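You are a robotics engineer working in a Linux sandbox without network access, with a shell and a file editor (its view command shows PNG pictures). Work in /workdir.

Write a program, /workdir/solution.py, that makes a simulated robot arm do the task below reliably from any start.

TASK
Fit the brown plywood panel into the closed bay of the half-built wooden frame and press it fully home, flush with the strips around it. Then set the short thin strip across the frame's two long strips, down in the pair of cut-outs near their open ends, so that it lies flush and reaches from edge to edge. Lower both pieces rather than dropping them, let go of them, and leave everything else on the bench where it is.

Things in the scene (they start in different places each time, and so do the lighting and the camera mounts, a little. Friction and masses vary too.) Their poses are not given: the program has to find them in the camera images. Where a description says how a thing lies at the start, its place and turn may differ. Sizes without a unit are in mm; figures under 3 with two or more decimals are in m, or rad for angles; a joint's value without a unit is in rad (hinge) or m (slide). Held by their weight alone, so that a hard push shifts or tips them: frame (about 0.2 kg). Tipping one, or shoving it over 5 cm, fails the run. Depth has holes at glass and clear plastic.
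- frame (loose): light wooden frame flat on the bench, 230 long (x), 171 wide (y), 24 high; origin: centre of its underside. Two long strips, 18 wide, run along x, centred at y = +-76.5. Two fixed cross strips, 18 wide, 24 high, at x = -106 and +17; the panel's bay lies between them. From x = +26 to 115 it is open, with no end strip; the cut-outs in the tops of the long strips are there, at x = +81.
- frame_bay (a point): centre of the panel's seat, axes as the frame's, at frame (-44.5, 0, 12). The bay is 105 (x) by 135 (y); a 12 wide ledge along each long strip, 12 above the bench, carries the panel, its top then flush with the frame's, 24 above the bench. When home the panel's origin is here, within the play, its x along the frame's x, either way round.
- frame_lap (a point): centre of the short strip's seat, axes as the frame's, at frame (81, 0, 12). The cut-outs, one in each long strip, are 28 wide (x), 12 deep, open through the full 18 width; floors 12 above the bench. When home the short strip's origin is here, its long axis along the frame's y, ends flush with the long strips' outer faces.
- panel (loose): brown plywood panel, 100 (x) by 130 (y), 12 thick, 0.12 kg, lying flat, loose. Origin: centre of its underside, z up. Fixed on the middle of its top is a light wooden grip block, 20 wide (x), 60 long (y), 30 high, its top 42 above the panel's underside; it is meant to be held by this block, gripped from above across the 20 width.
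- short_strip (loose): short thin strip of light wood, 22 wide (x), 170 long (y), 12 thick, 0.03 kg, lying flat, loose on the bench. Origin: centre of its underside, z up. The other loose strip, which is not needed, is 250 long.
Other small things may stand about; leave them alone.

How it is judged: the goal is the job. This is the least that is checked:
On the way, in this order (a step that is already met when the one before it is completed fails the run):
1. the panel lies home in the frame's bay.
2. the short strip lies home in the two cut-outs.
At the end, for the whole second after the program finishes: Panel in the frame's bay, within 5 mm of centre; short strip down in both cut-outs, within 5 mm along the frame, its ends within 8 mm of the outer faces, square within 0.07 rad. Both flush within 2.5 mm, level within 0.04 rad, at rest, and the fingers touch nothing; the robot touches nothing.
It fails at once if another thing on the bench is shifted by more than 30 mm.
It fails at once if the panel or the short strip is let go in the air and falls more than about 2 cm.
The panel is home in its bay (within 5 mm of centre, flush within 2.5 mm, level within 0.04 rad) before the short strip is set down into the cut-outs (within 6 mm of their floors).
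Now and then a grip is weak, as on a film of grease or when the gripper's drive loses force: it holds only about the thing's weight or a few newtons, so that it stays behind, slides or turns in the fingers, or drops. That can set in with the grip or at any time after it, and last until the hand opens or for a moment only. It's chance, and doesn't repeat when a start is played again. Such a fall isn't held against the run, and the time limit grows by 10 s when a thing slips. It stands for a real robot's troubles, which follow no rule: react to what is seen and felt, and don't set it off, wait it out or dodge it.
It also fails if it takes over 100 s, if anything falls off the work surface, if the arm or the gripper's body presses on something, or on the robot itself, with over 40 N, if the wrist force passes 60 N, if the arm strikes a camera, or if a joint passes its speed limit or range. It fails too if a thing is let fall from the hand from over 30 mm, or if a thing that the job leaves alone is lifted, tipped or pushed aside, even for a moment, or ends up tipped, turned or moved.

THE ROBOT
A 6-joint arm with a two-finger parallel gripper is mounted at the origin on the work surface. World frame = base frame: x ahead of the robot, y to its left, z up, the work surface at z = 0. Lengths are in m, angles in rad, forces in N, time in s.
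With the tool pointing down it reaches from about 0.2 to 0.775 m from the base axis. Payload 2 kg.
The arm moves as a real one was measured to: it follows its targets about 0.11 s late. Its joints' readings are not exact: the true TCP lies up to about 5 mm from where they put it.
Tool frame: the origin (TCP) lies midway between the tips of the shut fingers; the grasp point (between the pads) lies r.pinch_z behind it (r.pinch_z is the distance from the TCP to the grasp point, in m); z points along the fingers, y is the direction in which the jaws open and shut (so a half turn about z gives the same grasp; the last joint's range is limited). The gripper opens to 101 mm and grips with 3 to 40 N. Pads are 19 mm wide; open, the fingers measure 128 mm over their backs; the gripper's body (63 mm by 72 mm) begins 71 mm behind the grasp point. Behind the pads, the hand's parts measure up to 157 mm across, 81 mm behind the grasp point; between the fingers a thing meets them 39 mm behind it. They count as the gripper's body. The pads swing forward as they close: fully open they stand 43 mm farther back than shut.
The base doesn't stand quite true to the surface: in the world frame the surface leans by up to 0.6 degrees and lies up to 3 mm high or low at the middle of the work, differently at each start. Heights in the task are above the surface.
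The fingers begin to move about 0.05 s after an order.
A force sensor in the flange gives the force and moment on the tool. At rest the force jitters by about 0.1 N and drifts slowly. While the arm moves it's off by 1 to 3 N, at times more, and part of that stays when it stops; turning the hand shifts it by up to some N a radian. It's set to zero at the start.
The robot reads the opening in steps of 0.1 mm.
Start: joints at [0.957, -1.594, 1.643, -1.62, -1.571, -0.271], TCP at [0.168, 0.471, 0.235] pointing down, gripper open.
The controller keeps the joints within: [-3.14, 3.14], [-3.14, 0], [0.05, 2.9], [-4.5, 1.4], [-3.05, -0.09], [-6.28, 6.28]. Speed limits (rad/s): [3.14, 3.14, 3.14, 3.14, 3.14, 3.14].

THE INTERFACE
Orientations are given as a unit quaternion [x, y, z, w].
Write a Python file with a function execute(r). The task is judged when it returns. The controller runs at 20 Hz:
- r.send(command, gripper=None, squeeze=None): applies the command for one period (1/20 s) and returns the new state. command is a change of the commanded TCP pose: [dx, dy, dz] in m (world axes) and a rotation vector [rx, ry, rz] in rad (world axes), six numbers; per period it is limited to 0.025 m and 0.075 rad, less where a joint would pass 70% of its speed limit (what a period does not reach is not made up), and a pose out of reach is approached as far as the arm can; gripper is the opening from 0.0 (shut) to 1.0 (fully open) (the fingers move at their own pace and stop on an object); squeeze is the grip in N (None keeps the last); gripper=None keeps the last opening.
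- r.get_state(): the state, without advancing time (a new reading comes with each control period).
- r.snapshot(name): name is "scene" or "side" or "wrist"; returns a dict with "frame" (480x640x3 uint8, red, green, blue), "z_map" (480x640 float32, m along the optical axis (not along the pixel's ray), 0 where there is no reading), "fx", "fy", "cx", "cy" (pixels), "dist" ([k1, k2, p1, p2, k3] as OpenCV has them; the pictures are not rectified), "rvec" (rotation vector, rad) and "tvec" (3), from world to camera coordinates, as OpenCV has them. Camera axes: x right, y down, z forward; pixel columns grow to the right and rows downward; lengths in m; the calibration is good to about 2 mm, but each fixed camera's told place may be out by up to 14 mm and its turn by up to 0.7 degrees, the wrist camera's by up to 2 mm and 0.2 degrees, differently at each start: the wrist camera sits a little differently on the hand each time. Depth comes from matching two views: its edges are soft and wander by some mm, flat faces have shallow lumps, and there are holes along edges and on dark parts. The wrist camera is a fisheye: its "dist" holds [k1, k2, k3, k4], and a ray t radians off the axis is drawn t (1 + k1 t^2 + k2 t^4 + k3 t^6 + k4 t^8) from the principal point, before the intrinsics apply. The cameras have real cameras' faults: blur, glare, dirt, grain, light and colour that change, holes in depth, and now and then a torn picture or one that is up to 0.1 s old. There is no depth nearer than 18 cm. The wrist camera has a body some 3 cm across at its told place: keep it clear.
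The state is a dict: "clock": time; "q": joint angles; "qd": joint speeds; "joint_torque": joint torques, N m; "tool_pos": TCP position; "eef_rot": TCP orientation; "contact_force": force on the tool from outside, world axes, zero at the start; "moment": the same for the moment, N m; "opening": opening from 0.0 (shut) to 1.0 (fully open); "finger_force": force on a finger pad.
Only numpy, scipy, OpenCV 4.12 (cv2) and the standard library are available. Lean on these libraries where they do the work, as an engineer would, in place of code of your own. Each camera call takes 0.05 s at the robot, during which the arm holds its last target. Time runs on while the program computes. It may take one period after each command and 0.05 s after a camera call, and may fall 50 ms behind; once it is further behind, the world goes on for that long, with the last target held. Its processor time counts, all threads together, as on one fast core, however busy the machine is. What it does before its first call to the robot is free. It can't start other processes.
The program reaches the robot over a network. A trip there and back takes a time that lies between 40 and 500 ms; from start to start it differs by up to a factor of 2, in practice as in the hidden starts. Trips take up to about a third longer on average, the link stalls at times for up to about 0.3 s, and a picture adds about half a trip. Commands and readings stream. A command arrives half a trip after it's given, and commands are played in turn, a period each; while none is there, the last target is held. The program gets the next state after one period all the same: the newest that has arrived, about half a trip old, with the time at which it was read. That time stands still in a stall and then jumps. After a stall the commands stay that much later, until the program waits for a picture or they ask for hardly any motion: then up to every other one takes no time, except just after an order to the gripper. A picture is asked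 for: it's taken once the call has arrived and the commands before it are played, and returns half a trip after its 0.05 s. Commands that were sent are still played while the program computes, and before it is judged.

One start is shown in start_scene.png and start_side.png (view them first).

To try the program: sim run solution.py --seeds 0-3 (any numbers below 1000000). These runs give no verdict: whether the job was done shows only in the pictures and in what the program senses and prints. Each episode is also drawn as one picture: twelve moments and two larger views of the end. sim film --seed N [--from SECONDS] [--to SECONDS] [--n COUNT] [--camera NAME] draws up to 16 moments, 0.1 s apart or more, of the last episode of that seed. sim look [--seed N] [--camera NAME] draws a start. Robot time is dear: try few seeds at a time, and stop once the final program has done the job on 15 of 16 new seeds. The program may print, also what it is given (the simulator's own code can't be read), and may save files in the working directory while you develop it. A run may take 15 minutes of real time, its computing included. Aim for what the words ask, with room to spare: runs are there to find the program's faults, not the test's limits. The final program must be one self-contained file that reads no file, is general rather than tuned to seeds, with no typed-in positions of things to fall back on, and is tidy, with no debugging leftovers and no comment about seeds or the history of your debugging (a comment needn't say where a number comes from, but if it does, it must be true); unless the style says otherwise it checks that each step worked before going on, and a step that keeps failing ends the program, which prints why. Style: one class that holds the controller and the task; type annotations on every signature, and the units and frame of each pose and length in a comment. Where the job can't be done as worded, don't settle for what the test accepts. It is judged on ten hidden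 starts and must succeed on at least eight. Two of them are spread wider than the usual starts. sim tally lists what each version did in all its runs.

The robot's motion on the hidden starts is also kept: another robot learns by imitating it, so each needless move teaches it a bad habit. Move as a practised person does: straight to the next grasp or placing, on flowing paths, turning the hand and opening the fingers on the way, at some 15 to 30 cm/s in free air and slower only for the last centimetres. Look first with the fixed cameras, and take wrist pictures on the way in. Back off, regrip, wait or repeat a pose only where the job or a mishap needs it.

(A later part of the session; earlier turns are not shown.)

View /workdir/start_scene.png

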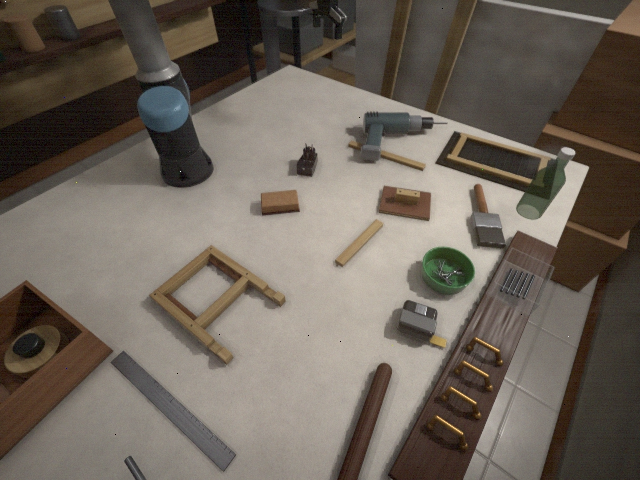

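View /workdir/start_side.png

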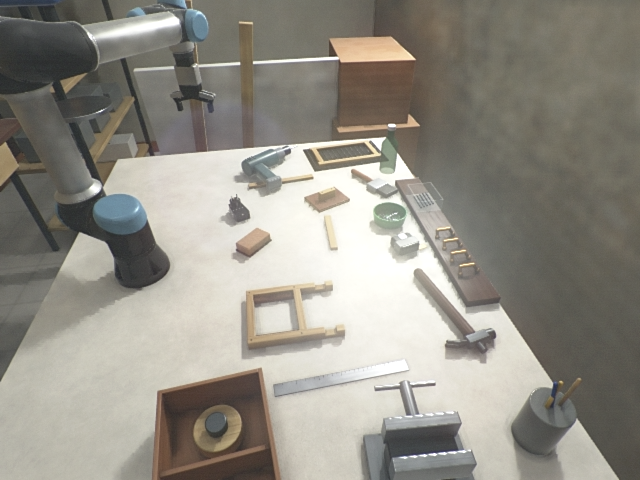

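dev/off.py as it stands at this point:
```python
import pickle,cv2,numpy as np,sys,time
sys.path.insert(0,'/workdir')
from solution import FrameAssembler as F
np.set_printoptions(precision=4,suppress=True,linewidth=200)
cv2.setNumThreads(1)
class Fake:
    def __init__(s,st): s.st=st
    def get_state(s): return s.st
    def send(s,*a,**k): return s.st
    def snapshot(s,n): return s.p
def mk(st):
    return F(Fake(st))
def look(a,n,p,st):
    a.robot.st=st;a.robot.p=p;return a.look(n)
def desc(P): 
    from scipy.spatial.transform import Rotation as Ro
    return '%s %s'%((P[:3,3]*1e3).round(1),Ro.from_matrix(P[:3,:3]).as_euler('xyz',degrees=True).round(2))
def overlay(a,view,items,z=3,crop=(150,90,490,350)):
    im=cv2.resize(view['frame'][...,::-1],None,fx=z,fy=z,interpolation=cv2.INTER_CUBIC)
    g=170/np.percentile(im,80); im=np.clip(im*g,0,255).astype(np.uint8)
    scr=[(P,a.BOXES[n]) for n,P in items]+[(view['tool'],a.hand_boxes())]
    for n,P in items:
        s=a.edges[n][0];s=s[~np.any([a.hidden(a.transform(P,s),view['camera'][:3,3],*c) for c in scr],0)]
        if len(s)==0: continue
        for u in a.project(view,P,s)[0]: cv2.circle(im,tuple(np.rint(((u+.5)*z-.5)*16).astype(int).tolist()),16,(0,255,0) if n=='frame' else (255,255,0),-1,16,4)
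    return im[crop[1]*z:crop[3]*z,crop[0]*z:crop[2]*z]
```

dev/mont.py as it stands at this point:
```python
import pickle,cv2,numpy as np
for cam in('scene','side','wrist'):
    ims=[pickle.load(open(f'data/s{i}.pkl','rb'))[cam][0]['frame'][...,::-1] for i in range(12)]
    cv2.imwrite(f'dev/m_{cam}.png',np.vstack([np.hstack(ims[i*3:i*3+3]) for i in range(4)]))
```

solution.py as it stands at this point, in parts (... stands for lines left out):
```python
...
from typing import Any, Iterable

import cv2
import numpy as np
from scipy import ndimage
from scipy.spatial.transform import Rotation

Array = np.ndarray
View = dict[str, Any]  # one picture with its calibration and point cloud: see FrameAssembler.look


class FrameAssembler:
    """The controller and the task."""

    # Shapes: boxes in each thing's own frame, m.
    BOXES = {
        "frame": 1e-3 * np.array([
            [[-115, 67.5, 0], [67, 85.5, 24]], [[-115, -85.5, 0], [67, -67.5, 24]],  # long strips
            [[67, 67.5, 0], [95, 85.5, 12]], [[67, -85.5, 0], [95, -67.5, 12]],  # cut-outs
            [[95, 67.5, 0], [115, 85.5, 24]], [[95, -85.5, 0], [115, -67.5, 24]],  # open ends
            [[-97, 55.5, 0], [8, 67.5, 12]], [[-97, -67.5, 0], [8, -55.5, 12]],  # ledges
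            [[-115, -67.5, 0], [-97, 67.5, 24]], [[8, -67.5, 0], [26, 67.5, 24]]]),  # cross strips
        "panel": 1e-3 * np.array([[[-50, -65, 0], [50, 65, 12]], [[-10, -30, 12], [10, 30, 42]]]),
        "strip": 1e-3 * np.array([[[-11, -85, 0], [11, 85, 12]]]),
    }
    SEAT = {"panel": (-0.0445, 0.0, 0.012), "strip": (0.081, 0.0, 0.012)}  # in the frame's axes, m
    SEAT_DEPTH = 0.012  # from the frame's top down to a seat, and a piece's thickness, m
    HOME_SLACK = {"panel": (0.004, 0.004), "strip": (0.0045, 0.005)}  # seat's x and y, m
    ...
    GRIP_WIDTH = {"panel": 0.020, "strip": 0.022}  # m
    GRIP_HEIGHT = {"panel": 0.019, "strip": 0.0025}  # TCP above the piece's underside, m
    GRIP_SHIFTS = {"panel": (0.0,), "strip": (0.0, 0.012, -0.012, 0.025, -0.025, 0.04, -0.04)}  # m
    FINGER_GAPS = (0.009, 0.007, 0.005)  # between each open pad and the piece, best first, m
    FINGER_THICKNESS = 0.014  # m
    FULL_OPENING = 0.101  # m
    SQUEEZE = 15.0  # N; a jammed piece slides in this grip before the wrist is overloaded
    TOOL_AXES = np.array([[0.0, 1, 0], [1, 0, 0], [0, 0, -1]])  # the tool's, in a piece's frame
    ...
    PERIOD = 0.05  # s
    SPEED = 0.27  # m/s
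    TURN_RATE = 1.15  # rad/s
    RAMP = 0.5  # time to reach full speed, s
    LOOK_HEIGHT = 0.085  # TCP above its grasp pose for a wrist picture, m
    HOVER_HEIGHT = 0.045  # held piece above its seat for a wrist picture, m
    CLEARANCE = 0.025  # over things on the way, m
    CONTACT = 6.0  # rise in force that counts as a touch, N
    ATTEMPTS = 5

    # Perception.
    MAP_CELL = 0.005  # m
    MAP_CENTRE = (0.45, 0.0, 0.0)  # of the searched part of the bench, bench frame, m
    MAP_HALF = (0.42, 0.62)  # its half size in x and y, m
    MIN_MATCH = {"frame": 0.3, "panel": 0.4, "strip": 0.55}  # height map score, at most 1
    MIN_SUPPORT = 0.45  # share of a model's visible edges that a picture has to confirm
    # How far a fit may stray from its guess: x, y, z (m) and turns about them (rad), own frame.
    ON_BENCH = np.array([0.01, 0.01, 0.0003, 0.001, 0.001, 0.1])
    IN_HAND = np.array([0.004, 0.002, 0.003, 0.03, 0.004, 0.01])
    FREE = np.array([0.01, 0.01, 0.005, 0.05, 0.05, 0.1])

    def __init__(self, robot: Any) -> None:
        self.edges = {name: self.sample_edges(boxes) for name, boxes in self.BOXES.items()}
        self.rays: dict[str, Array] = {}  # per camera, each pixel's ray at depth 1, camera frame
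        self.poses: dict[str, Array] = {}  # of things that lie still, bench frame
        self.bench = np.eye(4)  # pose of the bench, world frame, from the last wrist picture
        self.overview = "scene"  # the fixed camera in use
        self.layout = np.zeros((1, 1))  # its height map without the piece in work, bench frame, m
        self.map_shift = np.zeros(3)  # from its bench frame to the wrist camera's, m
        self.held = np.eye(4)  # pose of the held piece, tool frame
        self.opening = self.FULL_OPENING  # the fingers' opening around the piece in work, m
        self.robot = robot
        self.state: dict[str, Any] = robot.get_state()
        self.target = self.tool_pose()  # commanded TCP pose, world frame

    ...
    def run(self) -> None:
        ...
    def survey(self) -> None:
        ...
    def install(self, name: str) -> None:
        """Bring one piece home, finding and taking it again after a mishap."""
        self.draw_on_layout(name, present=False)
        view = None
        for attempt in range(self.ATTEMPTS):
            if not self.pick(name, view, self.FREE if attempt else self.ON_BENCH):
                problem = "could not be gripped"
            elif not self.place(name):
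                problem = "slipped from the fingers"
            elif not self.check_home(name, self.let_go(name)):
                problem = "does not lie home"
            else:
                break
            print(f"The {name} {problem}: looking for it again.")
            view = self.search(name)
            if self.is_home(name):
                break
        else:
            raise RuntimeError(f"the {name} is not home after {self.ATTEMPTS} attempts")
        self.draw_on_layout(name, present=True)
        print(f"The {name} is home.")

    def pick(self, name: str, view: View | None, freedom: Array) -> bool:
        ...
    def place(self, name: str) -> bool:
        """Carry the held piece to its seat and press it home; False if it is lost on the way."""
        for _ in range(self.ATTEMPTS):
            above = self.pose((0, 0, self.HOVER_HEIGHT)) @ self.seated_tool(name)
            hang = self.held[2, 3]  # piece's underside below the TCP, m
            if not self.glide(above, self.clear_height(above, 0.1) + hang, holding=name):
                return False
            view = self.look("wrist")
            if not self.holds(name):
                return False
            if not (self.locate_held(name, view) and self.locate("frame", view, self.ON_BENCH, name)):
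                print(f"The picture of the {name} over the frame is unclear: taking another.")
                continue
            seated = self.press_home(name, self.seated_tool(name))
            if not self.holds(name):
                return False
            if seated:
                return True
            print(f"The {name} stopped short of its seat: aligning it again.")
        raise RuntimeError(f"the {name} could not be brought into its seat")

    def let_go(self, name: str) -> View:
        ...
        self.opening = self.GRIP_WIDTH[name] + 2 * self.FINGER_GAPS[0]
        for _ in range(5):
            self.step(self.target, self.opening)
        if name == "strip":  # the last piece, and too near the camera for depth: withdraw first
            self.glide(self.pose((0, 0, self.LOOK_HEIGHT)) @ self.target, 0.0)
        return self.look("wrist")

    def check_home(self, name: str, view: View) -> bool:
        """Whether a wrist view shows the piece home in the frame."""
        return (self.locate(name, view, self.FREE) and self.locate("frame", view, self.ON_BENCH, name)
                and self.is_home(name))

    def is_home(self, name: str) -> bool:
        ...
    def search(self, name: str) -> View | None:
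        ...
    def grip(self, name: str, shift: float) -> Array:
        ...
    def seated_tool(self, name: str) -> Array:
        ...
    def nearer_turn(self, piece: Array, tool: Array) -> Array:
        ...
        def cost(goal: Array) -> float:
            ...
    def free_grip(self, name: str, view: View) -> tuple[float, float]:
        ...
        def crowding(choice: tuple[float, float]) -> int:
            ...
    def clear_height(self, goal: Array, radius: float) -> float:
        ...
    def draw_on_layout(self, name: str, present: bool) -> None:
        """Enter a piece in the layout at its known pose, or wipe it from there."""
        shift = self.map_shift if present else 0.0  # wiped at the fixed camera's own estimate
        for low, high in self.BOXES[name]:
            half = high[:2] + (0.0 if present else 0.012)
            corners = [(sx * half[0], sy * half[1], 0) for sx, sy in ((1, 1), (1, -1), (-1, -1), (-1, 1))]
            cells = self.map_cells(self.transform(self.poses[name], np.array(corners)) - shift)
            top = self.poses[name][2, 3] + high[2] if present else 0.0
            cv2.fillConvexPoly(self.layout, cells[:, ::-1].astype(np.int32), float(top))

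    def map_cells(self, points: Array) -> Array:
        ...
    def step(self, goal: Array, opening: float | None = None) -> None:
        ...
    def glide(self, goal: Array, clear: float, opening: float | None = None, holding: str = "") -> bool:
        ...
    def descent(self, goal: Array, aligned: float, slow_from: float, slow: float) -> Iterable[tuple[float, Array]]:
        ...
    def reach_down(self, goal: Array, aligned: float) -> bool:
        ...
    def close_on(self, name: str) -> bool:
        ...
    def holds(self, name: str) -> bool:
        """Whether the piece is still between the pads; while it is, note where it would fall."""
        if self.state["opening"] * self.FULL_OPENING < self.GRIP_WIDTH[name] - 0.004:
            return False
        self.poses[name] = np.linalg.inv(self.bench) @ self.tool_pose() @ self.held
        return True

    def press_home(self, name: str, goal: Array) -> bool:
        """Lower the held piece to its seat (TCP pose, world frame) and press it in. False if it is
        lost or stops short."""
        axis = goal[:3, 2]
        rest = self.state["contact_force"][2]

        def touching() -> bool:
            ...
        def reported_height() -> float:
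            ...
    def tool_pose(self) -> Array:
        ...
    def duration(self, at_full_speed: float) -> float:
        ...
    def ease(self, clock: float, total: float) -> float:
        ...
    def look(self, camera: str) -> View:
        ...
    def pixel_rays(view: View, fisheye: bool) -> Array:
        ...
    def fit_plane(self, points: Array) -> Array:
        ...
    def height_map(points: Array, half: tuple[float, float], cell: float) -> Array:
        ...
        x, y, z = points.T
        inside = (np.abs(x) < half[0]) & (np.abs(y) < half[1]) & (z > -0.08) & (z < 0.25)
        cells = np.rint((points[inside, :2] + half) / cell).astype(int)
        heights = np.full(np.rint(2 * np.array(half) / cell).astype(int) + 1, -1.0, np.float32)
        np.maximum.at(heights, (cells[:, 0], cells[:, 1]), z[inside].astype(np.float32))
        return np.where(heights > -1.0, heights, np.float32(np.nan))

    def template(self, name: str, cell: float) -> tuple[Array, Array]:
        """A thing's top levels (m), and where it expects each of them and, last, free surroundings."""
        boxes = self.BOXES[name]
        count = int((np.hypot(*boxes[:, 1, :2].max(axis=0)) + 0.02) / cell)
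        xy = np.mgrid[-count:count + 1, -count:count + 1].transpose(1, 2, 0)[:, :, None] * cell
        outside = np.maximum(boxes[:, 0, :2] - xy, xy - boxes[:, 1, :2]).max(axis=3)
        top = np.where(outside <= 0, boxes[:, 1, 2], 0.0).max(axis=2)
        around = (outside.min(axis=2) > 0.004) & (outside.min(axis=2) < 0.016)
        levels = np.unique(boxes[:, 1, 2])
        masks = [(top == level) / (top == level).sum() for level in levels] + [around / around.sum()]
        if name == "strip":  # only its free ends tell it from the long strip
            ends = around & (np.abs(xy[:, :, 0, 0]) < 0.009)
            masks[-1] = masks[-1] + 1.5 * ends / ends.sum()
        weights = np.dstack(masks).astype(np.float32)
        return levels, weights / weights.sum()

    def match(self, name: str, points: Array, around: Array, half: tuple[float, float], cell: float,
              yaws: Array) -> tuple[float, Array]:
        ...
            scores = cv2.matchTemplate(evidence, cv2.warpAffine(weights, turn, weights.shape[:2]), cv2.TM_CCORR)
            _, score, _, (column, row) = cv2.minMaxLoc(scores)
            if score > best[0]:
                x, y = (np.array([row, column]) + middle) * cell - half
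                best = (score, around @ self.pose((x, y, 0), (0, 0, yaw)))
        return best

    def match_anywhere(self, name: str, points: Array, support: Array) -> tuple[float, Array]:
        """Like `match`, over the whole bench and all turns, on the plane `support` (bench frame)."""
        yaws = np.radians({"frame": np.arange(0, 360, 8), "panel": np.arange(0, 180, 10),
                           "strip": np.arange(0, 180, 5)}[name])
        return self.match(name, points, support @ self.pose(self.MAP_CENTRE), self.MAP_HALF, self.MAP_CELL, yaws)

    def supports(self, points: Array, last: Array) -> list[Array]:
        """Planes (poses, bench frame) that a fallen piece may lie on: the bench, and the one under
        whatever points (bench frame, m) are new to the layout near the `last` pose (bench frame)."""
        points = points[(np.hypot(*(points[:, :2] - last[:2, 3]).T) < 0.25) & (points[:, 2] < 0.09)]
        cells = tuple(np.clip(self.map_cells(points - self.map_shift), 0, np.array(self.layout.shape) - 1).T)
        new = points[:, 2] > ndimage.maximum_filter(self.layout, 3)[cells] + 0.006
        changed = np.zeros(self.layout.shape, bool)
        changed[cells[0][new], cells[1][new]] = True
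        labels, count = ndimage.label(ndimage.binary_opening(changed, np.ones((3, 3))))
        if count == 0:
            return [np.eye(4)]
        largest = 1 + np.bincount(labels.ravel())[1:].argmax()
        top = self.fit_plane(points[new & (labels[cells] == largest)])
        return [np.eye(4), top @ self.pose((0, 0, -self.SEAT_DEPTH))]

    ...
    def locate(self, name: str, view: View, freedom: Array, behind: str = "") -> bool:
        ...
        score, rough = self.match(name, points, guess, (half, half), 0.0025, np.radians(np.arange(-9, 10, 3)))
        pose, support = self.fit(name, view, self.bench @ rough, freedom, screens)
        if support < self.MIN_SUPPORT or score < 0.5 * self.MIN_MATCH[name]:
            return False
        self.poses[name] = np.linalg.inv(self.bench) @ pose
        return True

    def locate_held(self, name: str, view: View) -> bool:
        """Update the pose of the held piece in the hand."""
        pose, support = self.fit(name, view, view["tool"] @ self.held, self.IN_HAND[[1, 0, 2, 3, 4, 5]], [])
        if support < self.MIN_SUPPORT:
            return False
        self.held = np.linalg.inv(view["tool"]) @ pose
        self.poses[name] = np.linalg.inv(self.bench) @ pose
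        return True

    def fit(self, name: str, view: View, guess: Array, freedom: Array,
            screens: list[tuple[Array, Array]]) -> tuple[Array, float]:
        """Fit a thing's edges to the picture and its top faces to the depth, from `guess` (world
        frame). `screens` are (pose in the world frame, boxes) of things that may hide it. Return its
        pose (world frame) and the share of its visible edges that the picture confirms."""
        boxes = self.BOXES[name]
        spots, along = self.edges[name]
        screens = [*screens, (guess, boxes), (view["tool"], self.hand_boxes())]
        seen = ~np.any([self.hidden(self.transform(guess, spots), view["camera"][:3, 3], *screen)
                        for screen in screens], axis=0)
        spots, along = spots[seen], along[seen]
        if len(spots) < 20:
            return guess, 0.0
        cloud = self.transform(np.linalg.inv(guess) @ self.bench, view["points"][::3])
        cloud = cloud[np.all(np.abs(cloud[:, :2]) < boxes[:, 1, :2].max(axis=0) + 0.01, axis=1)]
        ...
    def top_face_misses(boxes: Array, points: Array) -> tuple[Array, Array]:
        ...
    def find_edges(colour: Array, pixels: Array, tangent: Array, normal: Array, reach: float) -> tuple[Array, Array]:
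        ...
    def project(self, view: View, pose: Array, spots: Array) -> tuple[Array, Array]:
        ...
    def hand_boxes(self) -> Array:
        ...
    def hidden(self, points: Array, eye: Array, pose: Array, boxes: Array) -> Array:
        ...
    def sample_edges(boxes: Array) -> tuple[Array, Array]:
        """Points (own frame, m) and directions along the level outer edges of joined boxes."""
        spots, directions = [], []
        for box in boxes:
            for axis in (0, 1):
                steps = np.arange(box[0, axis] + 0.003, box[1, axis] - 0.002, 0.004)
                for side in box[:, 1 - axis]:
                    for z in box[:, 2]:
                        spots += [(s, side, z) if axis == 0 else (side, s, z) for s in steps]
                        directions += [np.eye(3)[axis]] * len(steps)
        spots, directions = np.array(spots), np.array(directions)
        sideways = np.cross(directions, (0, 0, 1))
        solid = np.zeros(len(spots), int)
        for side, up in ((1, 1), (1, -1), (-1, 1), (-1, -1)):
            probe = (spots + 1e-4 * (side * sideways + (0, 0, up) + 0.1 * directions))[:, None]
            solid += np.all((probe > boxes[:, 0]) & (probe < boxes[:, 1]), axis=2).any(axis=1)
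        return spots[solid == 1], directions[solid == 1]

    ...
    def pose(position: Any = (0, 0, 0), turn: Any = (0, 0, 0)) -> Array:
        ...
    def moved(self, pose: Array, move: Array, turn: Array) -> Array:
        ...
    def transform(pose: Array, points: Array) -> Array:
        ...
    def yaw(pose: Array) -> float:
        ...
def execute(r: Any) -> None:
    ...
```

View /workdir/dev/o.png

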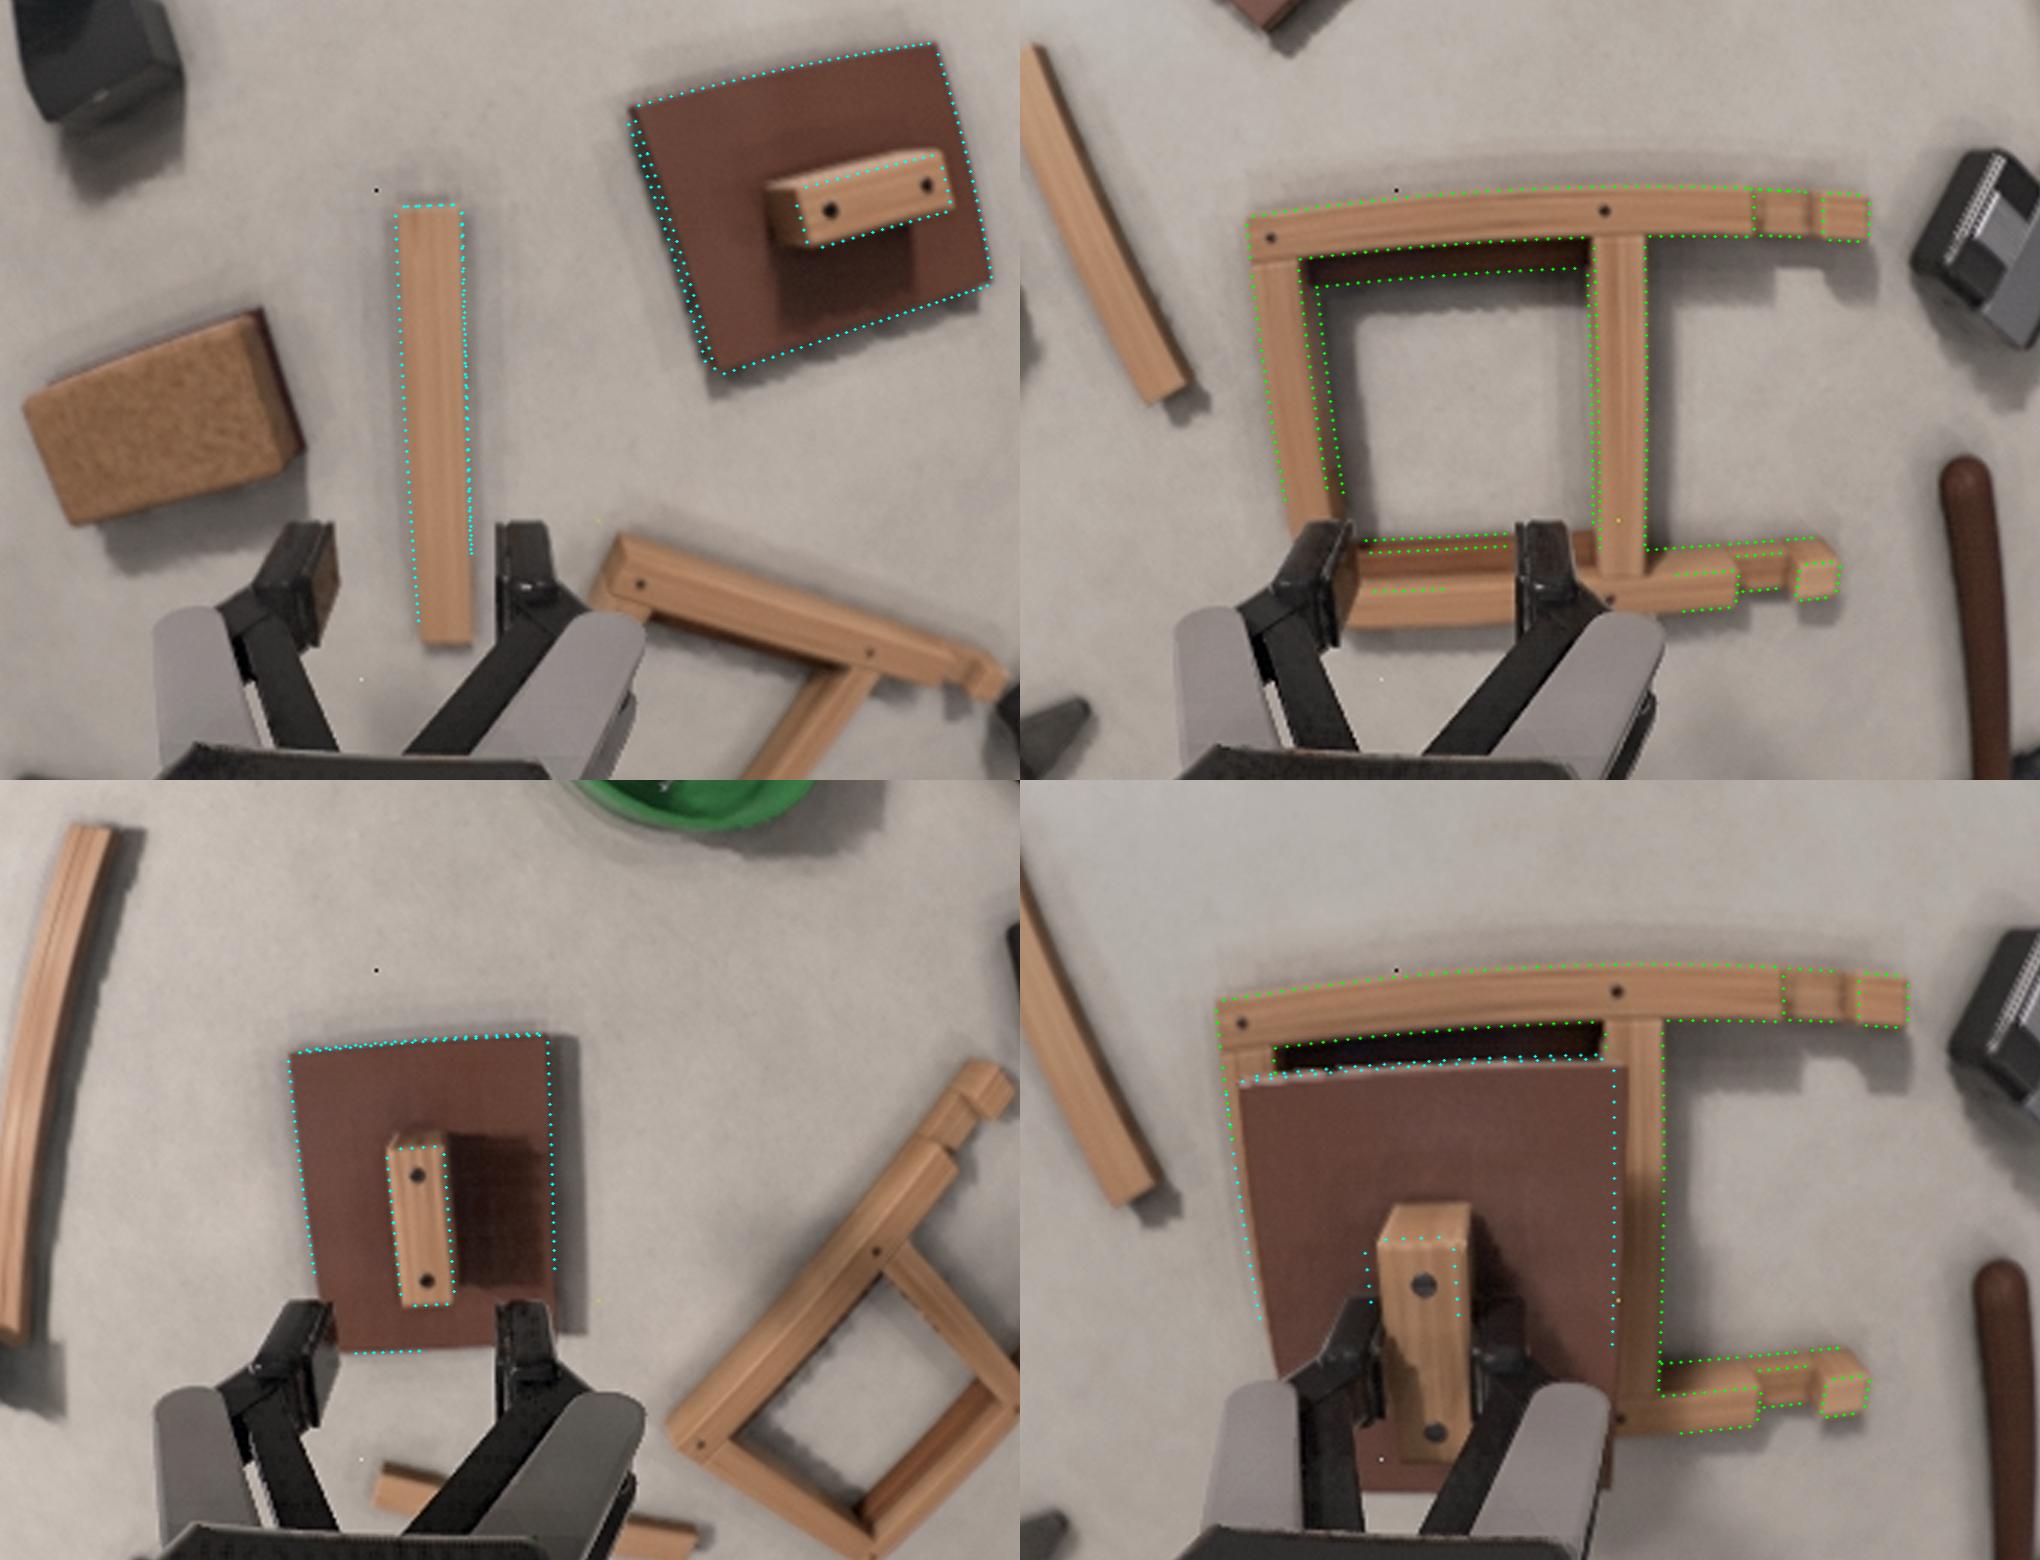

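```bash
cd /workdir; cat > dev/p1.py <<'E'
import re
s=open('solution.py').read()
def rep(a,b):
    global s
    assert s.count(a)==1,(s.count(a),a); s=s.replace(a,b)
def between(a,b,new):
    global s
    i=s.index(a);j=s.index(b,i);s=s[:i]+new+s[j:]
between('    def template(','    def match_anywhere(','''    def template(self, name: str, cell: float) -> list[tuple[float, Array]]:
        """The parts of a thing's height map, as (height in m, mask); height 0 is free surroundings."""
        boxes = self.BOXES[name]
        count = int((np.hypot(*boxes[:, 1, :2].max(axis=0)) + 0.02) / cell)
        x, y = np.mgrid[-count:count + 1, -count:count + 1] * cell
        xy = np.dstack([x, y])[:, :, None]
        outside = np.maximum(boxes[:, 0, :2] - xy, xy - boxes[:, 1, :2]).max(axis=3)
        top = np.where(outside <= 0, boxes[:, 1, 2], 0.0).max(axis=2)
        around = (outside.min(axis=2) > 0.004) & (outside.min(axis=2) < 0.018)
        parts = [(float(level), top == level) for level in np.unique(boxes[:, 1, 2])]
        if name == "strip":  # both ends and both sides must be free, unlike on longer or wider things
            parts += [(0.0, around & (np.abs(x) < 0.009) & (sign * y > 0)) for sign in (1, -1)]
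            parts += [(0.0, around & (sign * x > 0.011)) for sign in (1, -1)]
        else:
            parts += [(0.0, around)]
        return [(level, (mask / mask.sum()).astype(np.float32)) for level, mask in parts]

    def match(self, name: str, points: Array, around: Array, half: tuple[float, float], cell: float,
              yaws: Array) -> tuple[float, Array]:
        """Best score and pose (bench frame) of a thing among points (bench frame, m). It is sought on
        the xy plane of `around` (bench frame), within `half` (m) of its origin, turned by `yaws`."""
        heights = self.height_map(self.transform(np.linalg.inv(around), points), half, cell)
        parts = [(np.nan_to_num(2 * np.exp(-0.5 * ((np.maximum(heights, 0) - level) / 0.006) ** 2) - 1), mask)
                 for level, mask in self.template(name, cell)]
        middle = len(parts[0][1]) // 2
        best = (-1.0, around)
        for yaw in yaws:
            turn = cv2.getRotationMatrix2D((middle, middle), np.degrees(yaw), 1.0)
            scores = np.array([cv2.matchTemplate(evidence, cv2.warpAffine(mask, turn, mask.shape), cv2.TM_CCORR)
                               for evidence, mask in parts])
            _, score, _, (column, row) = cv2.minMaxLoc(0.6 * scores.mean(axis=0) + 0.4 * scores.min(axis=0))
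            if score > best[0]:
                x, y = (np.array([row, column]) + middle) * cell - half
                best = (score, around @ self.pose((x, y, 0), (0, 0, yaw)))
        return best

''')
rep("return spots[solid == 1], directions[solid == 1]","return spots[solid % 2 == 1], directions[solid % 2 == 1]")
rep("along the level outer edges","along the level edges")
rep("IN_HAND = np.array([0.004, 0.002, 0.003, 0.03, 0.004, 0.01])","IN_HAND = np.array([0.003, 0.005, 0.003, 0.04, 0.004, 0.02])")
between('    def locate_held(','    def fit(','''    def locate_held(self, name: str, view: View) -> bool:
        """Update the pose of the held piece in the hand, which may have slid or turned there."""
        slips = [((0, 0, 0), 0.0)]  # slide (m) and turn about the closing axis (rad), tool frame
        slips += [((x, 0, z), 0.0) for x in (0.0, 0.007, -0.007) for z in (0.004, 0.012)]
        slips += [((0, 0, 0.002), turn) for turn in (0.12, -0.12, 0.25, -0.25, 0.4, -0.4)]
        pose, support = self.held, 0.0
        for slide, turn in slips:
            guess = view["tool"] @ self.pose(slide, (0, turn, 0)) @ self.held
            pose, support = max((pose, support), self.fit(name, view, guess, self.IN_HAND, []),
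                                key=lambda result: result[1])
            if support > self.FULL_SUPPORT:
                break
        if support < self.MIN_SUPPORT:
            return False
        self.held = np.linalg.inv(view["tool"]) @ pose
        self.poses[name] = np.linalg.inv(self.bench) @ pose
        return True

''')
rep("    # How far a fit","    FULL_SUPPORT = 0.8  # share at which no other guess is worth trying\n    # How far a fit")
open('solution.py','w').write(s)
E
python3 dev/p1.py; cat >> dev/off.py <<'E'
_f=F.fit
def fit(s,*a):
    r=_f(s,*a); s.sup=r[1]
    if VERB[0]: print('   fit',a[0],round(r[1],2))
    return r
VERB=[1];F.fit=fit
E
OMP_NUM_THREADS=1 python3 dev/t1.py
```

```text
0 scen  | [ 0.57 -0.08] -16 0.46 (0.06) | [0.55  0.175] 110 0.62 (0.15) | [0.41  0.065] 0 0.74 (0.48) 0.38
0 side  | [ 0.57 -0.08] -16 0.44 (0.05) | [0.55  0.175] 120 0.25 (0.08) | [0.41  0.065] 0 0.54 (0.47) 0.72
1 scen  | [ 0.535 -0.19 ] 16 0.50 (0.05) | [0.715 0.085] 20 0.59 (0.16) | [0.505 0.2  ] 125 0.77 (0.52) 0.35
1 side  | [ 0.535 -0.195] 16 0.49 (0.04) | [0.715 0.08 ] 10 0.32 (0.11) | [0.505 0.195] 125 0.54 (0.44) 0.69
2 scen  | [ 0.44  -0.145] -16 0.48 (0.06) | [0.6   0.115] 40 0.69 (0.15) | [0.355 0.245] 45 0.64 (0.53) 0.34
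2 side  | [ 0.46  -0.145] -16 0.40 (0.05) | [0.61 0.12] 40 0.38 (0.11) | [0.375 0.25 ] 45 0.50 (0.46) 0.69
3 scen  | [ 0.445 -0.225] 0 0.51 (0.05) | [0.6   0.065] 100 0.70 (0.15) | [0.37 0.21] 145 0.69 (0.48) 0.36
3 side  | [ 0.455 -0.225] 0 0.43 (0.06) | [0.61 0.07] 100 0.44 (0.12) | [0.385 0.215] 145 0.51 (0.43) 0.73
4 scen  | [ 0.535 -0.165] -16 0.51 (0.05) | [0.645 0.255] 90 0.63 (0.15) | [0.44 0.11] 165 0.86 (0.49) 0.35
4 side  | [ 0.54 -0.17] -16 0.37 (0.04) | [0.65 0.25] 100 0.18 (0.09) | [0.44 0.11] 170 0.59 (0.45) 0.69
5 scen  | [ 0.59 -0.24] -8 0.54 (0.05) | [0.43  0.245] 20 0.53 (0.14) | [0.665 0.18 ] 70 0.79 (0.54) 0.36
5 side  | [ 0.585 -0.24 ] -8 0.45 (0.05) | [0.43 0.25] 10 0.23 (0.09) | [0.655 0.185] 70 0.51 (0.44) 0.72
6 scen  | [ 0.53 -0.19] 0 0.48 (0.07) | [0.61  0.075] 70 0.69 (0.16) | [0.65  0.255] 70 0.73 (0.55) 0.36
6 side  | [ 0.535 -0.185] 0 0.35 (0.05) | [0.62 0.08] 70 0.21 (0.11) | [ 0.21  -0.135] 80 0.43 (0.41) 0.69
7 scen  | [ 0.565 -0.095] -8 0.48 (0.04) | [0.595 0.095] 120 0.64 (0.14) | [0.435 0.08 ] 150 0.77 (0.51) 0.34
7 side  | [ 0.565 -0.1  ] -8 0.41 (0.04) | [0.59 0.1 ] 120 0.43 (0.09) | [0.435 0.075] 145 0.55 (0.45) 0.67
8 scen  | [ 0.56 -0.21] 0 0.57 (0.06) | [0.48 0.26] 80 0.56 (0.13) | [0.66  0.225] 65 0.68 (0.50) 0.33
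8 side  | [ 0.55  -0.225] 0 0.49 (0.06) | [0.47  0.245] 80 0.41 (0.09) | [ 0.185 -0.165] 75 0.42 (0.41) 0.68
9 scen  | [ 0.47  -0.105] 8 0.53 (0.05) | [0.515 0.245] 100 0.61 (0.14) | [0.665 0.08 ] 165 0.73 (0.47) 0.34
9 side  | [ 0.475 -0.105] 8 0.38 (0.05) | [0.515 0.245] 100 0.23 (0.10) | [0.66 0.08] 155 0.58 (0.45) 0.68
10 scen  | [ 0.515 -0.185] -8 0.48 (0.06) | [0.585 0.285] 40 0.62 (0.14) | [0.49  0.075] 105 0.82 (0.48) 0.36
10 side  | [ 0.505 -0.18 ] -8 0.44 (0.05) | [0.57  0.295] 40 0.30 (0.09) | [0.485 0.085] 110 0.61 (0.44) 0.66
11 scen  | [ 0.46  -0.215] -16 0.53 (0.06) | [0.335 0.245] 40 0.48 (0.13) | [0.56 0.06] 115 0.85 (0.51) 0.32
11 side  | [ 0.475 -0.21 ] -16 0.45 (0.04) | [0.355 0.25 ] 40 0.27 (0.10) | [0.575 0.07 ] 110 0.59 (0.44) 0.63
0.18761706352233887
look 0.04616951942443848 [0.  0.  5.1] [0.34 0.65 0.  ]
   fit strip 1.0
1 strip True [413.3  67.5  -0.1] [0.01 1.3  5.98] 0.03679633140563965
   fit strip 1.0
1 strip True [413.5  67.5  -0.1] [0.   0.   5.99] 0.0345919132232666
   fit panel 0.8
1 panel True [548.9 176.1  -0.1] [  0.03  -0.09 115.45] 0.03373885154724121
   fit panel 0.79
1 panel True [548.9 176.   -0.1] [  0.   -0.  115.5] 0.033495426177978516
look 0.02413034439086914 [0.  0.  5.1] [0.33 0.65 0.  ]
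   fit strip 1.0
2 strip True [413.2  67.6  -0.2] [0.04 1.36 5.94] 0.03613615036010742
   fit strip 1.0
2 strip True [413.5  67.6  -0.2] [0.   0.01 5.96] 0.03476262092590332
look 0.02485966682434082 [0. 0. 6.] [0.52 0.62 0.  ]
   fit frame 0.83
3 frame True [573.8 -78.9   0.2] [ -0.11   0.08 -14.79] 0.08909034729003906
   fit frame 0.83
3 frame True [573.8 -78.9   0.1] [ -0.01   0.01 -14.78] 0.08720922470092773
look 0.025139808654785156 [0.  0.  4.8] [0.48 0.58 0.  ]
   fit panel 0.94
4 panel True [547.6 175.5  -0. ] [  0.11   0.22 115.04] 0.03157830238342285
   fit panel 0.95
4 panel True [547.5 175.7  -0. ] [  0.     0.   115.05] 0.031223535537719727
look 0.020127058029174805 [0.  0.  5.3] [0.47 0.58 0.  ]
   fit panel 0.81
5 panel True [547.7 175.1   0. ] [  0.17   0.13 114.84] 0.03182482719421387
   fit panel 0.78
5 panel True [547.7 175.1  -0. ] [  0.01   0.01 114.83] 0.03109574317932129
[-2.8 -4.5 20.9] [-179.66    0.66  -92.83]
   fit panel 0.6
   fit panel 0.57
   fit panel 0.73
   fit panel 0.63
   fit panel 0.65
   fit panel 0.54
   fit panel 0.69
   fit panel 0.61
   fit panel 0.59
   fit panel 0.65
   fit panel 0.71
   fit panel 0.55
   fit panel 0.87
   fit frame 0.87
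True [-0.5  0.1 20.8] [-178.87    1.08  -91.01] True [574.2 -78.8   0.2] [ -0.02   0.01 -14.83]
```

```bash
cd /workdir; cat > dev/ed.py <<'E'
s=open('/workdir/solution.py').read()
def rep(a,b):
    global s
    assert s.count(a)==1,(s.count(a),a); s=s.replace(a,b); open('/workdir/solution.py','w').write(s)
def between(a,b,new):
    global s
    i=s.index(a);j=s.index(b,i);s=s[:i]+new+s[j:]; open('/workdir/solution.py','w').write(s)
E
cat > dev/t2.py <<'E'
from off import *
import itertools
D=[pickle.load(open(f'data/s{i}.pkl','rb')) for i in range(12)]
a=mk(D[0]['state'])
for i,d in enumerate(D):
    v=look(a,'scene',d['scene'][0],d['state'])
    s,P=a.match_anywhere('strip',v['points'],np.eye(4))
    pts=v['points'];q=a.transform(np.linalg.inv(P),pts);pts=pts[np.any(abs(q[:,:2])>(.016,.09),1)]
    s2,P2=a.match_anywhere('strip',pts,np.eye(4));print(i,round(s,2),round(s2,2),P2[:2,3],np.degrees(a.yaw(P2)))
E
python3 dev/t2.py
```

```text
0 0.74 0.48 [0.605 0.365] 105.00000000000001
1 0.77 0.52 [0.48 0.32] 90.0
2 0.64 0.53 [0.575 0.33 ] 125.00000000000001
3 0.69 0.48 [0.605 0.385] 80.0
4 0.86 0.49 [0.62  0.355] 110.0
5 0.79 0.54 [0.6  0.33] 59.99999999999999
6 0.73 0.55 [0.635 0.33 ] 85.0
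7 0.77 0.51 [0.58 0.36] 75.0
8 0.68 0.5 [0.605 0.36 ] 100.0
9 0.73 0.47 [0.59 0.35] 85.0
10 0.82 0.48 [ 0.22 -0.15] 90.0
11 0.85 0.51 [0.435 0.335] 70.0
```

```bash
cd /workdir; cat > dev/t3.py <<'E'
import pickle,numpy as np,itertools,cv2
cv2.setNumThreads(1)
src=open('solution.py').read()
D=[pickle.load(open(f'data/s{i}.pkl','rb')) for i in range(12)]
class Fake:
    def get_state(s): return D[0]['state']
    def snapshot(s,n): return s.p
for sf,st,ew,w in[(.006,.006,.009,.4),(.004,.006,.009,.4),(.0045,.005,.009,.4),(.0045,.005,.014,.4),(.0045,.005,.014,.7),(.005,.005,.02,.6)]:
    s=src.replace("- level) / 0.006)",f"- level) / ({st} if level else {sf}))").replace("np.abs(x) < 0.009",f"np.abs(x) < {ew}").replace("0.6 * scores.mean(axis=0) + 0.4 *",f"{1-w} * scores.mean(axis=0) + {w} *")
    g={};exec(s,g);a=g['FrameAssembler'](Fake());o=[]
    for d in D:
        a.robot.p=d['scene'][0];v=a.look('scene');s,P=a.match_anywhere('strip',v['points'],np.eye(4))
        pts=v['points'];q=a.transform(np.linalg.inv(P),pts);pts=pts[np.any(abs(q[:,:2])>(.016,.09),1)]
        o.append((s,a.match_anywhere('strip',pts,np.eye(4))[0]))
    o=np.array(o);print(sf,st,ew,w,o[:,0].round(2),o[:,1].round(2),(o[:,0]-o[:,1]).min().round(2))
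E
python3 dev/t3.py
```

```text
0.006 0.006 0.009 0.4 [0.74 0.77 0.64 0.69 0.86 0.79 0.73 0.77 0.68 0.73 0.82 0.85] [0.48 0.52 0.53 0.48 0.49 0.54 0.55 0.51 0.5  0.47 0.48 0.51] 0.11
0.004 0.006 0.009 0.4 [0.58 0.75 0.53 0.57 0.76 0.63 0.58 0.65 0.54 0.62 0.72 0.74] [0.44 0.42 0.44 0.39 0.43 0.44 0.45 0.45 0.42 0.44 0.46 0.4 ] 0.09
0.0045 0.005 0.009 0.4 [0.62 0.72 0.53 0.6  0.79 0.68 0.63 0.68 0.57 0.64 0.75 0.77] [0.39 0.43 0.44 0.39 0.4  0.43 0.45 0.42 0.39 0.38 0.42 0.41] 0.09
0.0045 0.005 0.014 0.4 [0.63 0.71 0.53 0.62 0.78 0.68 0.6  0.71 0.56 0.65 0.75 0.77] [0.39 0.4  0.41 0.39 0.41 0.42 0.42 0.41 0.38 0.38 0.41 0.4 ] 0.12
0.0045 0.005 0.014 0.7 [0.58 0.65 0.47 0.6  0.75 0.66 0.54 0.68 0.52 0.62 0.73 0.73] [0.32 0.33 0.33 0.29 0.3  0.35 0.36 0.36 0.33 0.28 0.25 0.31] 0.14
0.005 0.005 0.02 0.6 [0.66 0.68 0.55 0.64 0.79 0.7  0.63 0.73 0.57 0.7  0.77 0.78] [0.35 0.36 0.36 0.34 0.34 0.39 0.41 0.41 0.34 0.34 0.31 0.34] 0.19
```

```bash
cd /workdir; python3 - <<'E'
s=open('dev/t3.py').read()
s=s.replace("for sf,st,ew,w in[(.006,.006,.009,.4),(.004,.006,.009,.4),(.0045,.005,.009,.4),(.0045,.005,.014,.4),(.0045,.005,.014,.7),(.005,.005,.02,.6)]:","for sf,st,ew,w,a0,a1 in[(.005,.005,.02,.6,.006,.021),(.005,.005,.02,.6,.008,.021),(.005,.005,.016,.6,.006,.026),(.005,.005,.02,.6,.006,.031),(.0045,.005,.02,.7,.008,.026)]:")
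s=s.replace("    g={}","    s=s.replace('> 0.004) & (outside.min(axis=2) < 0.018',f'> {a0}) & (outside.min(axis=2) < {a1}').replace('+ 0.02) / cell',f'+ {a1}) / cell')\n    g={}")
open('dev/t3.py','w').write(s)
E
python3 dev/t3.py
```

```text
0.005 0.005 0.02 0.6 [0.8  0.74 0.67 0.69 0.82 0.72 0.79 0.8  0.7  0.83 0.83 0.82] [0.4  0.39 0.42 0.4  0.4  0.43 0.43 0.45 0.42 0.4  0.31 0.37] 0.25
0.005 0.005 0.02 0.6 [0.8  0.74 0.67 0.69 0.82 0.72 0.79 0.8  0.7  0.83 0.83 0.82] [0.4  0.39 0.42 0.4  0.4  0.43 0.43 0.45 0.42 0.4  0.31 0.37] 0.25
0.005 0.005 0.016 0.6 [0.8  0.75 0.7  0.73 0.83 0.73 0.8  0.81 0.71 0.81 0.84 0.84] [0.43 0.41 0.46 0.44 0.44 0.45 0.44 0.49 0.44 0.44 0.32 0.42] 0.24
0.005 0.005 0.02 0.6 [0.8  0.75 0.71 0.76 0.83 0.72 0.82 0.81 0.66 0.78 0.84 0.84] [0.46 0.45 0.49 0.46 0.46 0.5  0.45 0.51 0.45 0.47 0.32 0.45] 0.22
0.0045 0.005 0.02 0.7 [0.79 0.72 0.66 0.7  0.81 0.69 0.78 0.78 0.67 0.78 0.82 0.81] [0.38 0.39 0.41 0.4  0.4  0.4  0.42 0.44 0.4  0.4  0.26 0.37] 0.25
```

```bash
cd /workdir; python3 - <<'E'
import sys;sys.path.insert(0,'dev')
from ed import *
rep("- level) / 0.006)","- level) / 0.005)")
rep("np.abs(x) < 0.009","np.abs(x) < 0.02")
rep("0.6 * scores.mean(axis=0) + 0.4 *","0.4 * scores.mean(axis=0) + 0.6 *")
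rep("> 0.004) & (outside.min(axis=2) < 0.018","> 0.006) & (outside.min(axis=2) < 0.021")
rep("+ 0.02) / cell","+ 0.021) / cell")
rep('{"frame": 0.3, "panel": 0.4, "strip": 0.55}','{"frame": 0.2, "panel": 0.2, "strip": 0.35}')
rep('''        self.bench = np.eye(4)  #''','''        self.rough = set(self.BOXES)  # those that only the fixed camera has placed so far
        self.bench = np.eye(4)  #''')
rep('''        self.poses[name] = np.linalg.inv(self.bench) @ pose
        return True

    def locate_held''','''        self.poses[name] = np.linalg.inv(self.bench) @ pose
        if name in self.rough:  # the fixed camera is off by about as much for the other things
            self.rough.remove(name)
            correction = (self.poses[name] - guess)[:3, 3] * (1, 1, 0)
            self.map_shift += correction
            for other in self.rough:
                self.poses[other][:3, 3] += correction
        return True

    def locate_held''')
rep('''        shift = self.map_shift if present else 0.0  # wiped at the fixed camera's own estimate
''','')
rep("np.array(corners)) - shift)","np.array(corners)) - self.map_shift)")
rep("(0.0 if present else 0.012)","(0.0 if present else 0.015)")
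rep("maximum_filter(self.layout, 3)","maximum_filter(self.layout, 5)")
E
cat > dev/hooks.py <<'E'

# ---- development hooks ----
def _desc(P): return '%s %s'%((P[:3,3]*1e3).round(1),Rotation.from_matrix(P[:3,:3]).as_euler('xyz',degrees=True).round(2))
np.set_printoptions(suppress=True,linewidth=200)
def _wrap(n):
    f=getattr(FrameAssembler,n)
    def g(s,*a,**k):
        if n=='fit':
            r=f(s,*a,**k); s.__dict__.setdefault('_sup',[]).append(round(r[1],2)); s.robot.extra.append((len(s.robot.snaps)-1,a[0],r[0],r[1])); return r
        if n=='match':
            r=f(s,*a,**k); s.__dict__.setdefault('_sup',[]).append('m%.2f'%r[0]); return r
        t0=s.state['clock'];f0=s.state['contact_force'][2]
        r=f(s,*a,**k); x=''
        if n=='locate': x=_desc(s.poses[a[0]])
        if n=='locate_held': x=_desc(s.held)
        if n=='search': x=_desc(s.poses[a[0]])
        if n=='close_on': x='%.1f mm %.1f N held %s'%(s.state['opening']*101,s.state['finger_force'],_desc(s.held))
        if n=='free_grip': x=r
        if n=='press_home': x='from %.2f h %.1f F %.1f'%(t0,(s.state['tool_pos'][2]-a[1][2,3])*1e3,s.state['contact_force'][2]-f0)
        if n=='check_home':
            e=np.linalg.inv(s.poses['frame']@s.pose(s.SEAT[a[0]]))@s.poses[a[0]];x='ERR '+_desc(e)
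        print('%.2f'%s.state['clock'],n,a[0] if a else '',r if isinstance(r,(bool,np.bool_)) else '',x,*s.__dict__.pop('_sup',[]))
        return r
    setattr(FrameAssembler,n,g)
for _n in 'fit match survey locate locate_held search close_on free_grip press_home check_home'.split(): _wrap(_n)
E
cat > dev/run.sh <<'E'
cd /workdir; cat solution.py dev/hooks.py $2 dev/rec.py > dev/t.py; sim run dev/t.py --seeds $1 | tee dev/last.log | tee -a dev/all.log
E
bash dev/run.sh 0-2
```

```text
seed 0: ran (15.63 s, 0.82 s of it while the program computed)
  peaks (forces smoothed over 0.04 s; joint_speed as a share of its limit): {'wrist_N': 21.19, 'joint_speed': 0.46}
  printed:
    0.32 survey    m0.36 m0.58 m0.80
    3.54 locate panel True [547.6 175.6  -0. ] [  0.01   0.01 114.89] m0.68 0.92
    3.54 free_grip panel  (0.0, 0.03)
    4.94 close_on panel True 19.6 mm 11.8 N held [ 0.  0. 19.] [180.   0. -90.]
    7.22 locate_held panel True [ 0.3  0.3 19.1] [179.76   0.07 -89.78] 0.79 0.72 0.75 0.78 0.77 0.39 0.72 0.72 0.73 0.81
    7.22 locate frame True [574.2 -79.4   0. ] [  0.    -0.01 -14.59] m0.24 0.89
    9.58 press_home panel True from 7.22 h -0.0 F 7.0
    10.43 locate panel False [531.2 -68.1  12. ] [ -0.01   0.01 165.4 ] m-0.03 0.08
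    10.43 check_home panel False ERR [ 0.  0. -0.] [ -0.     0.01 180.  ]
    The panel does not lie home: looking for it again.
    Stopped: the panel is nowhere to be seen in a pose that can be gripped.
    LOG /workdir/logs/r20826632264.pkl
seed 1: ran (16.93 s, 0.78 s of it while the program computed)
  peaks (forces smoothed over 0.04 s; joint_speed as a share of its limit): {'wrist_N': 22.26, 'joint_speed': 0.26}
  printed:
    0.33 survey    m0.40 m0.53 m0.74
    4.22 locate panel True [706.1  85.2  -0.1] [-0.   -0.01 20.55] m0.68 0.81
    4.22 free_grip panel  (0.0, 0.03)
    5.62 close_on panel True 19.6 mm 12.1 N held [ 0.  0. 19.] [180.   0.  90.]
    8.43 locate_held panel True [ 1.4  0.3 19.3] [-179.94   -0.01   89.28] 0.79 0.79 0.8
    8.43 locate frame True [ 529.  -187.3   -0.1] [ 0.01  0.01 15.24] m0.26 0.92
    10.78 press_home panel True from 8.43 h -0.1 F 7.7
    11.62 locate panel False [ 486.1 -199.1   11.8] [-0.   -0.   15.24] m-0.04 0.15
    11.62 check_home panel False ERR [ 0.  -0.  -0.1] [-0.01 -0.01  0.  ]
    The panel does not lie home: looking for it again.
    Stopped: the panel is nowhere to be seen in a pose that can be gripped.
    LOG /workdir/logs/r20825695683.pkl
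seed 2: ran (15.63 s, 0.74 s of it while the program computed)
  peaks (forces smoothed over 0.04 s; joint_speed as a share of its limit): {'wrist_N': 25.57, 'joint_speed': 0.33}
  printed:
    0.27 survey    m0.38 m0.65 m0.67
    3.62 locate panel True [605.9 106.6  -0.1] [-0.    0.   43.87] m0.65 0.81
    3.62 free_grip panel  (0.0, 0.034)
    5.06 close_on panel True 19.6 mm 14.2 N held [ 0.  0. 19.] [180.   0.  90.]
    7.57 locate_held panel True [ 0.4  1.1 19.3] [179.89  -0.01  89.45] 0.81
    7.57 locate frame True [ 446.  -155.1   -0.2] [  0.     0.01 -12.33] m0.25 0.86
    9.86 press_home panel True from 7.57 h -0.1 F 9.5
    10.60 locate panel False [ 402.7 -145.7   11.7] [ -0.01  -0.01 -12.33] m-0.02 0.11
    10.60 check_home panel False ERR [ 0.2 -0.1 -0.1] [-0.01 -0.02  0.  ]
    The panel does not lie home: looking for it again.
    Stopped: the panel is nowhere to be seen in a pose that can be gripped.
    LOG /workdir/logs/r20824238456.pkl
seed 0 drawn, picture: /workdir/pics/film_16_0.png
seed 1 drawn, picture: /workdir/pics/film_16_1.png
seed 2 drawn, picture: /workdir/pics/film_16_2.png
3 run
```

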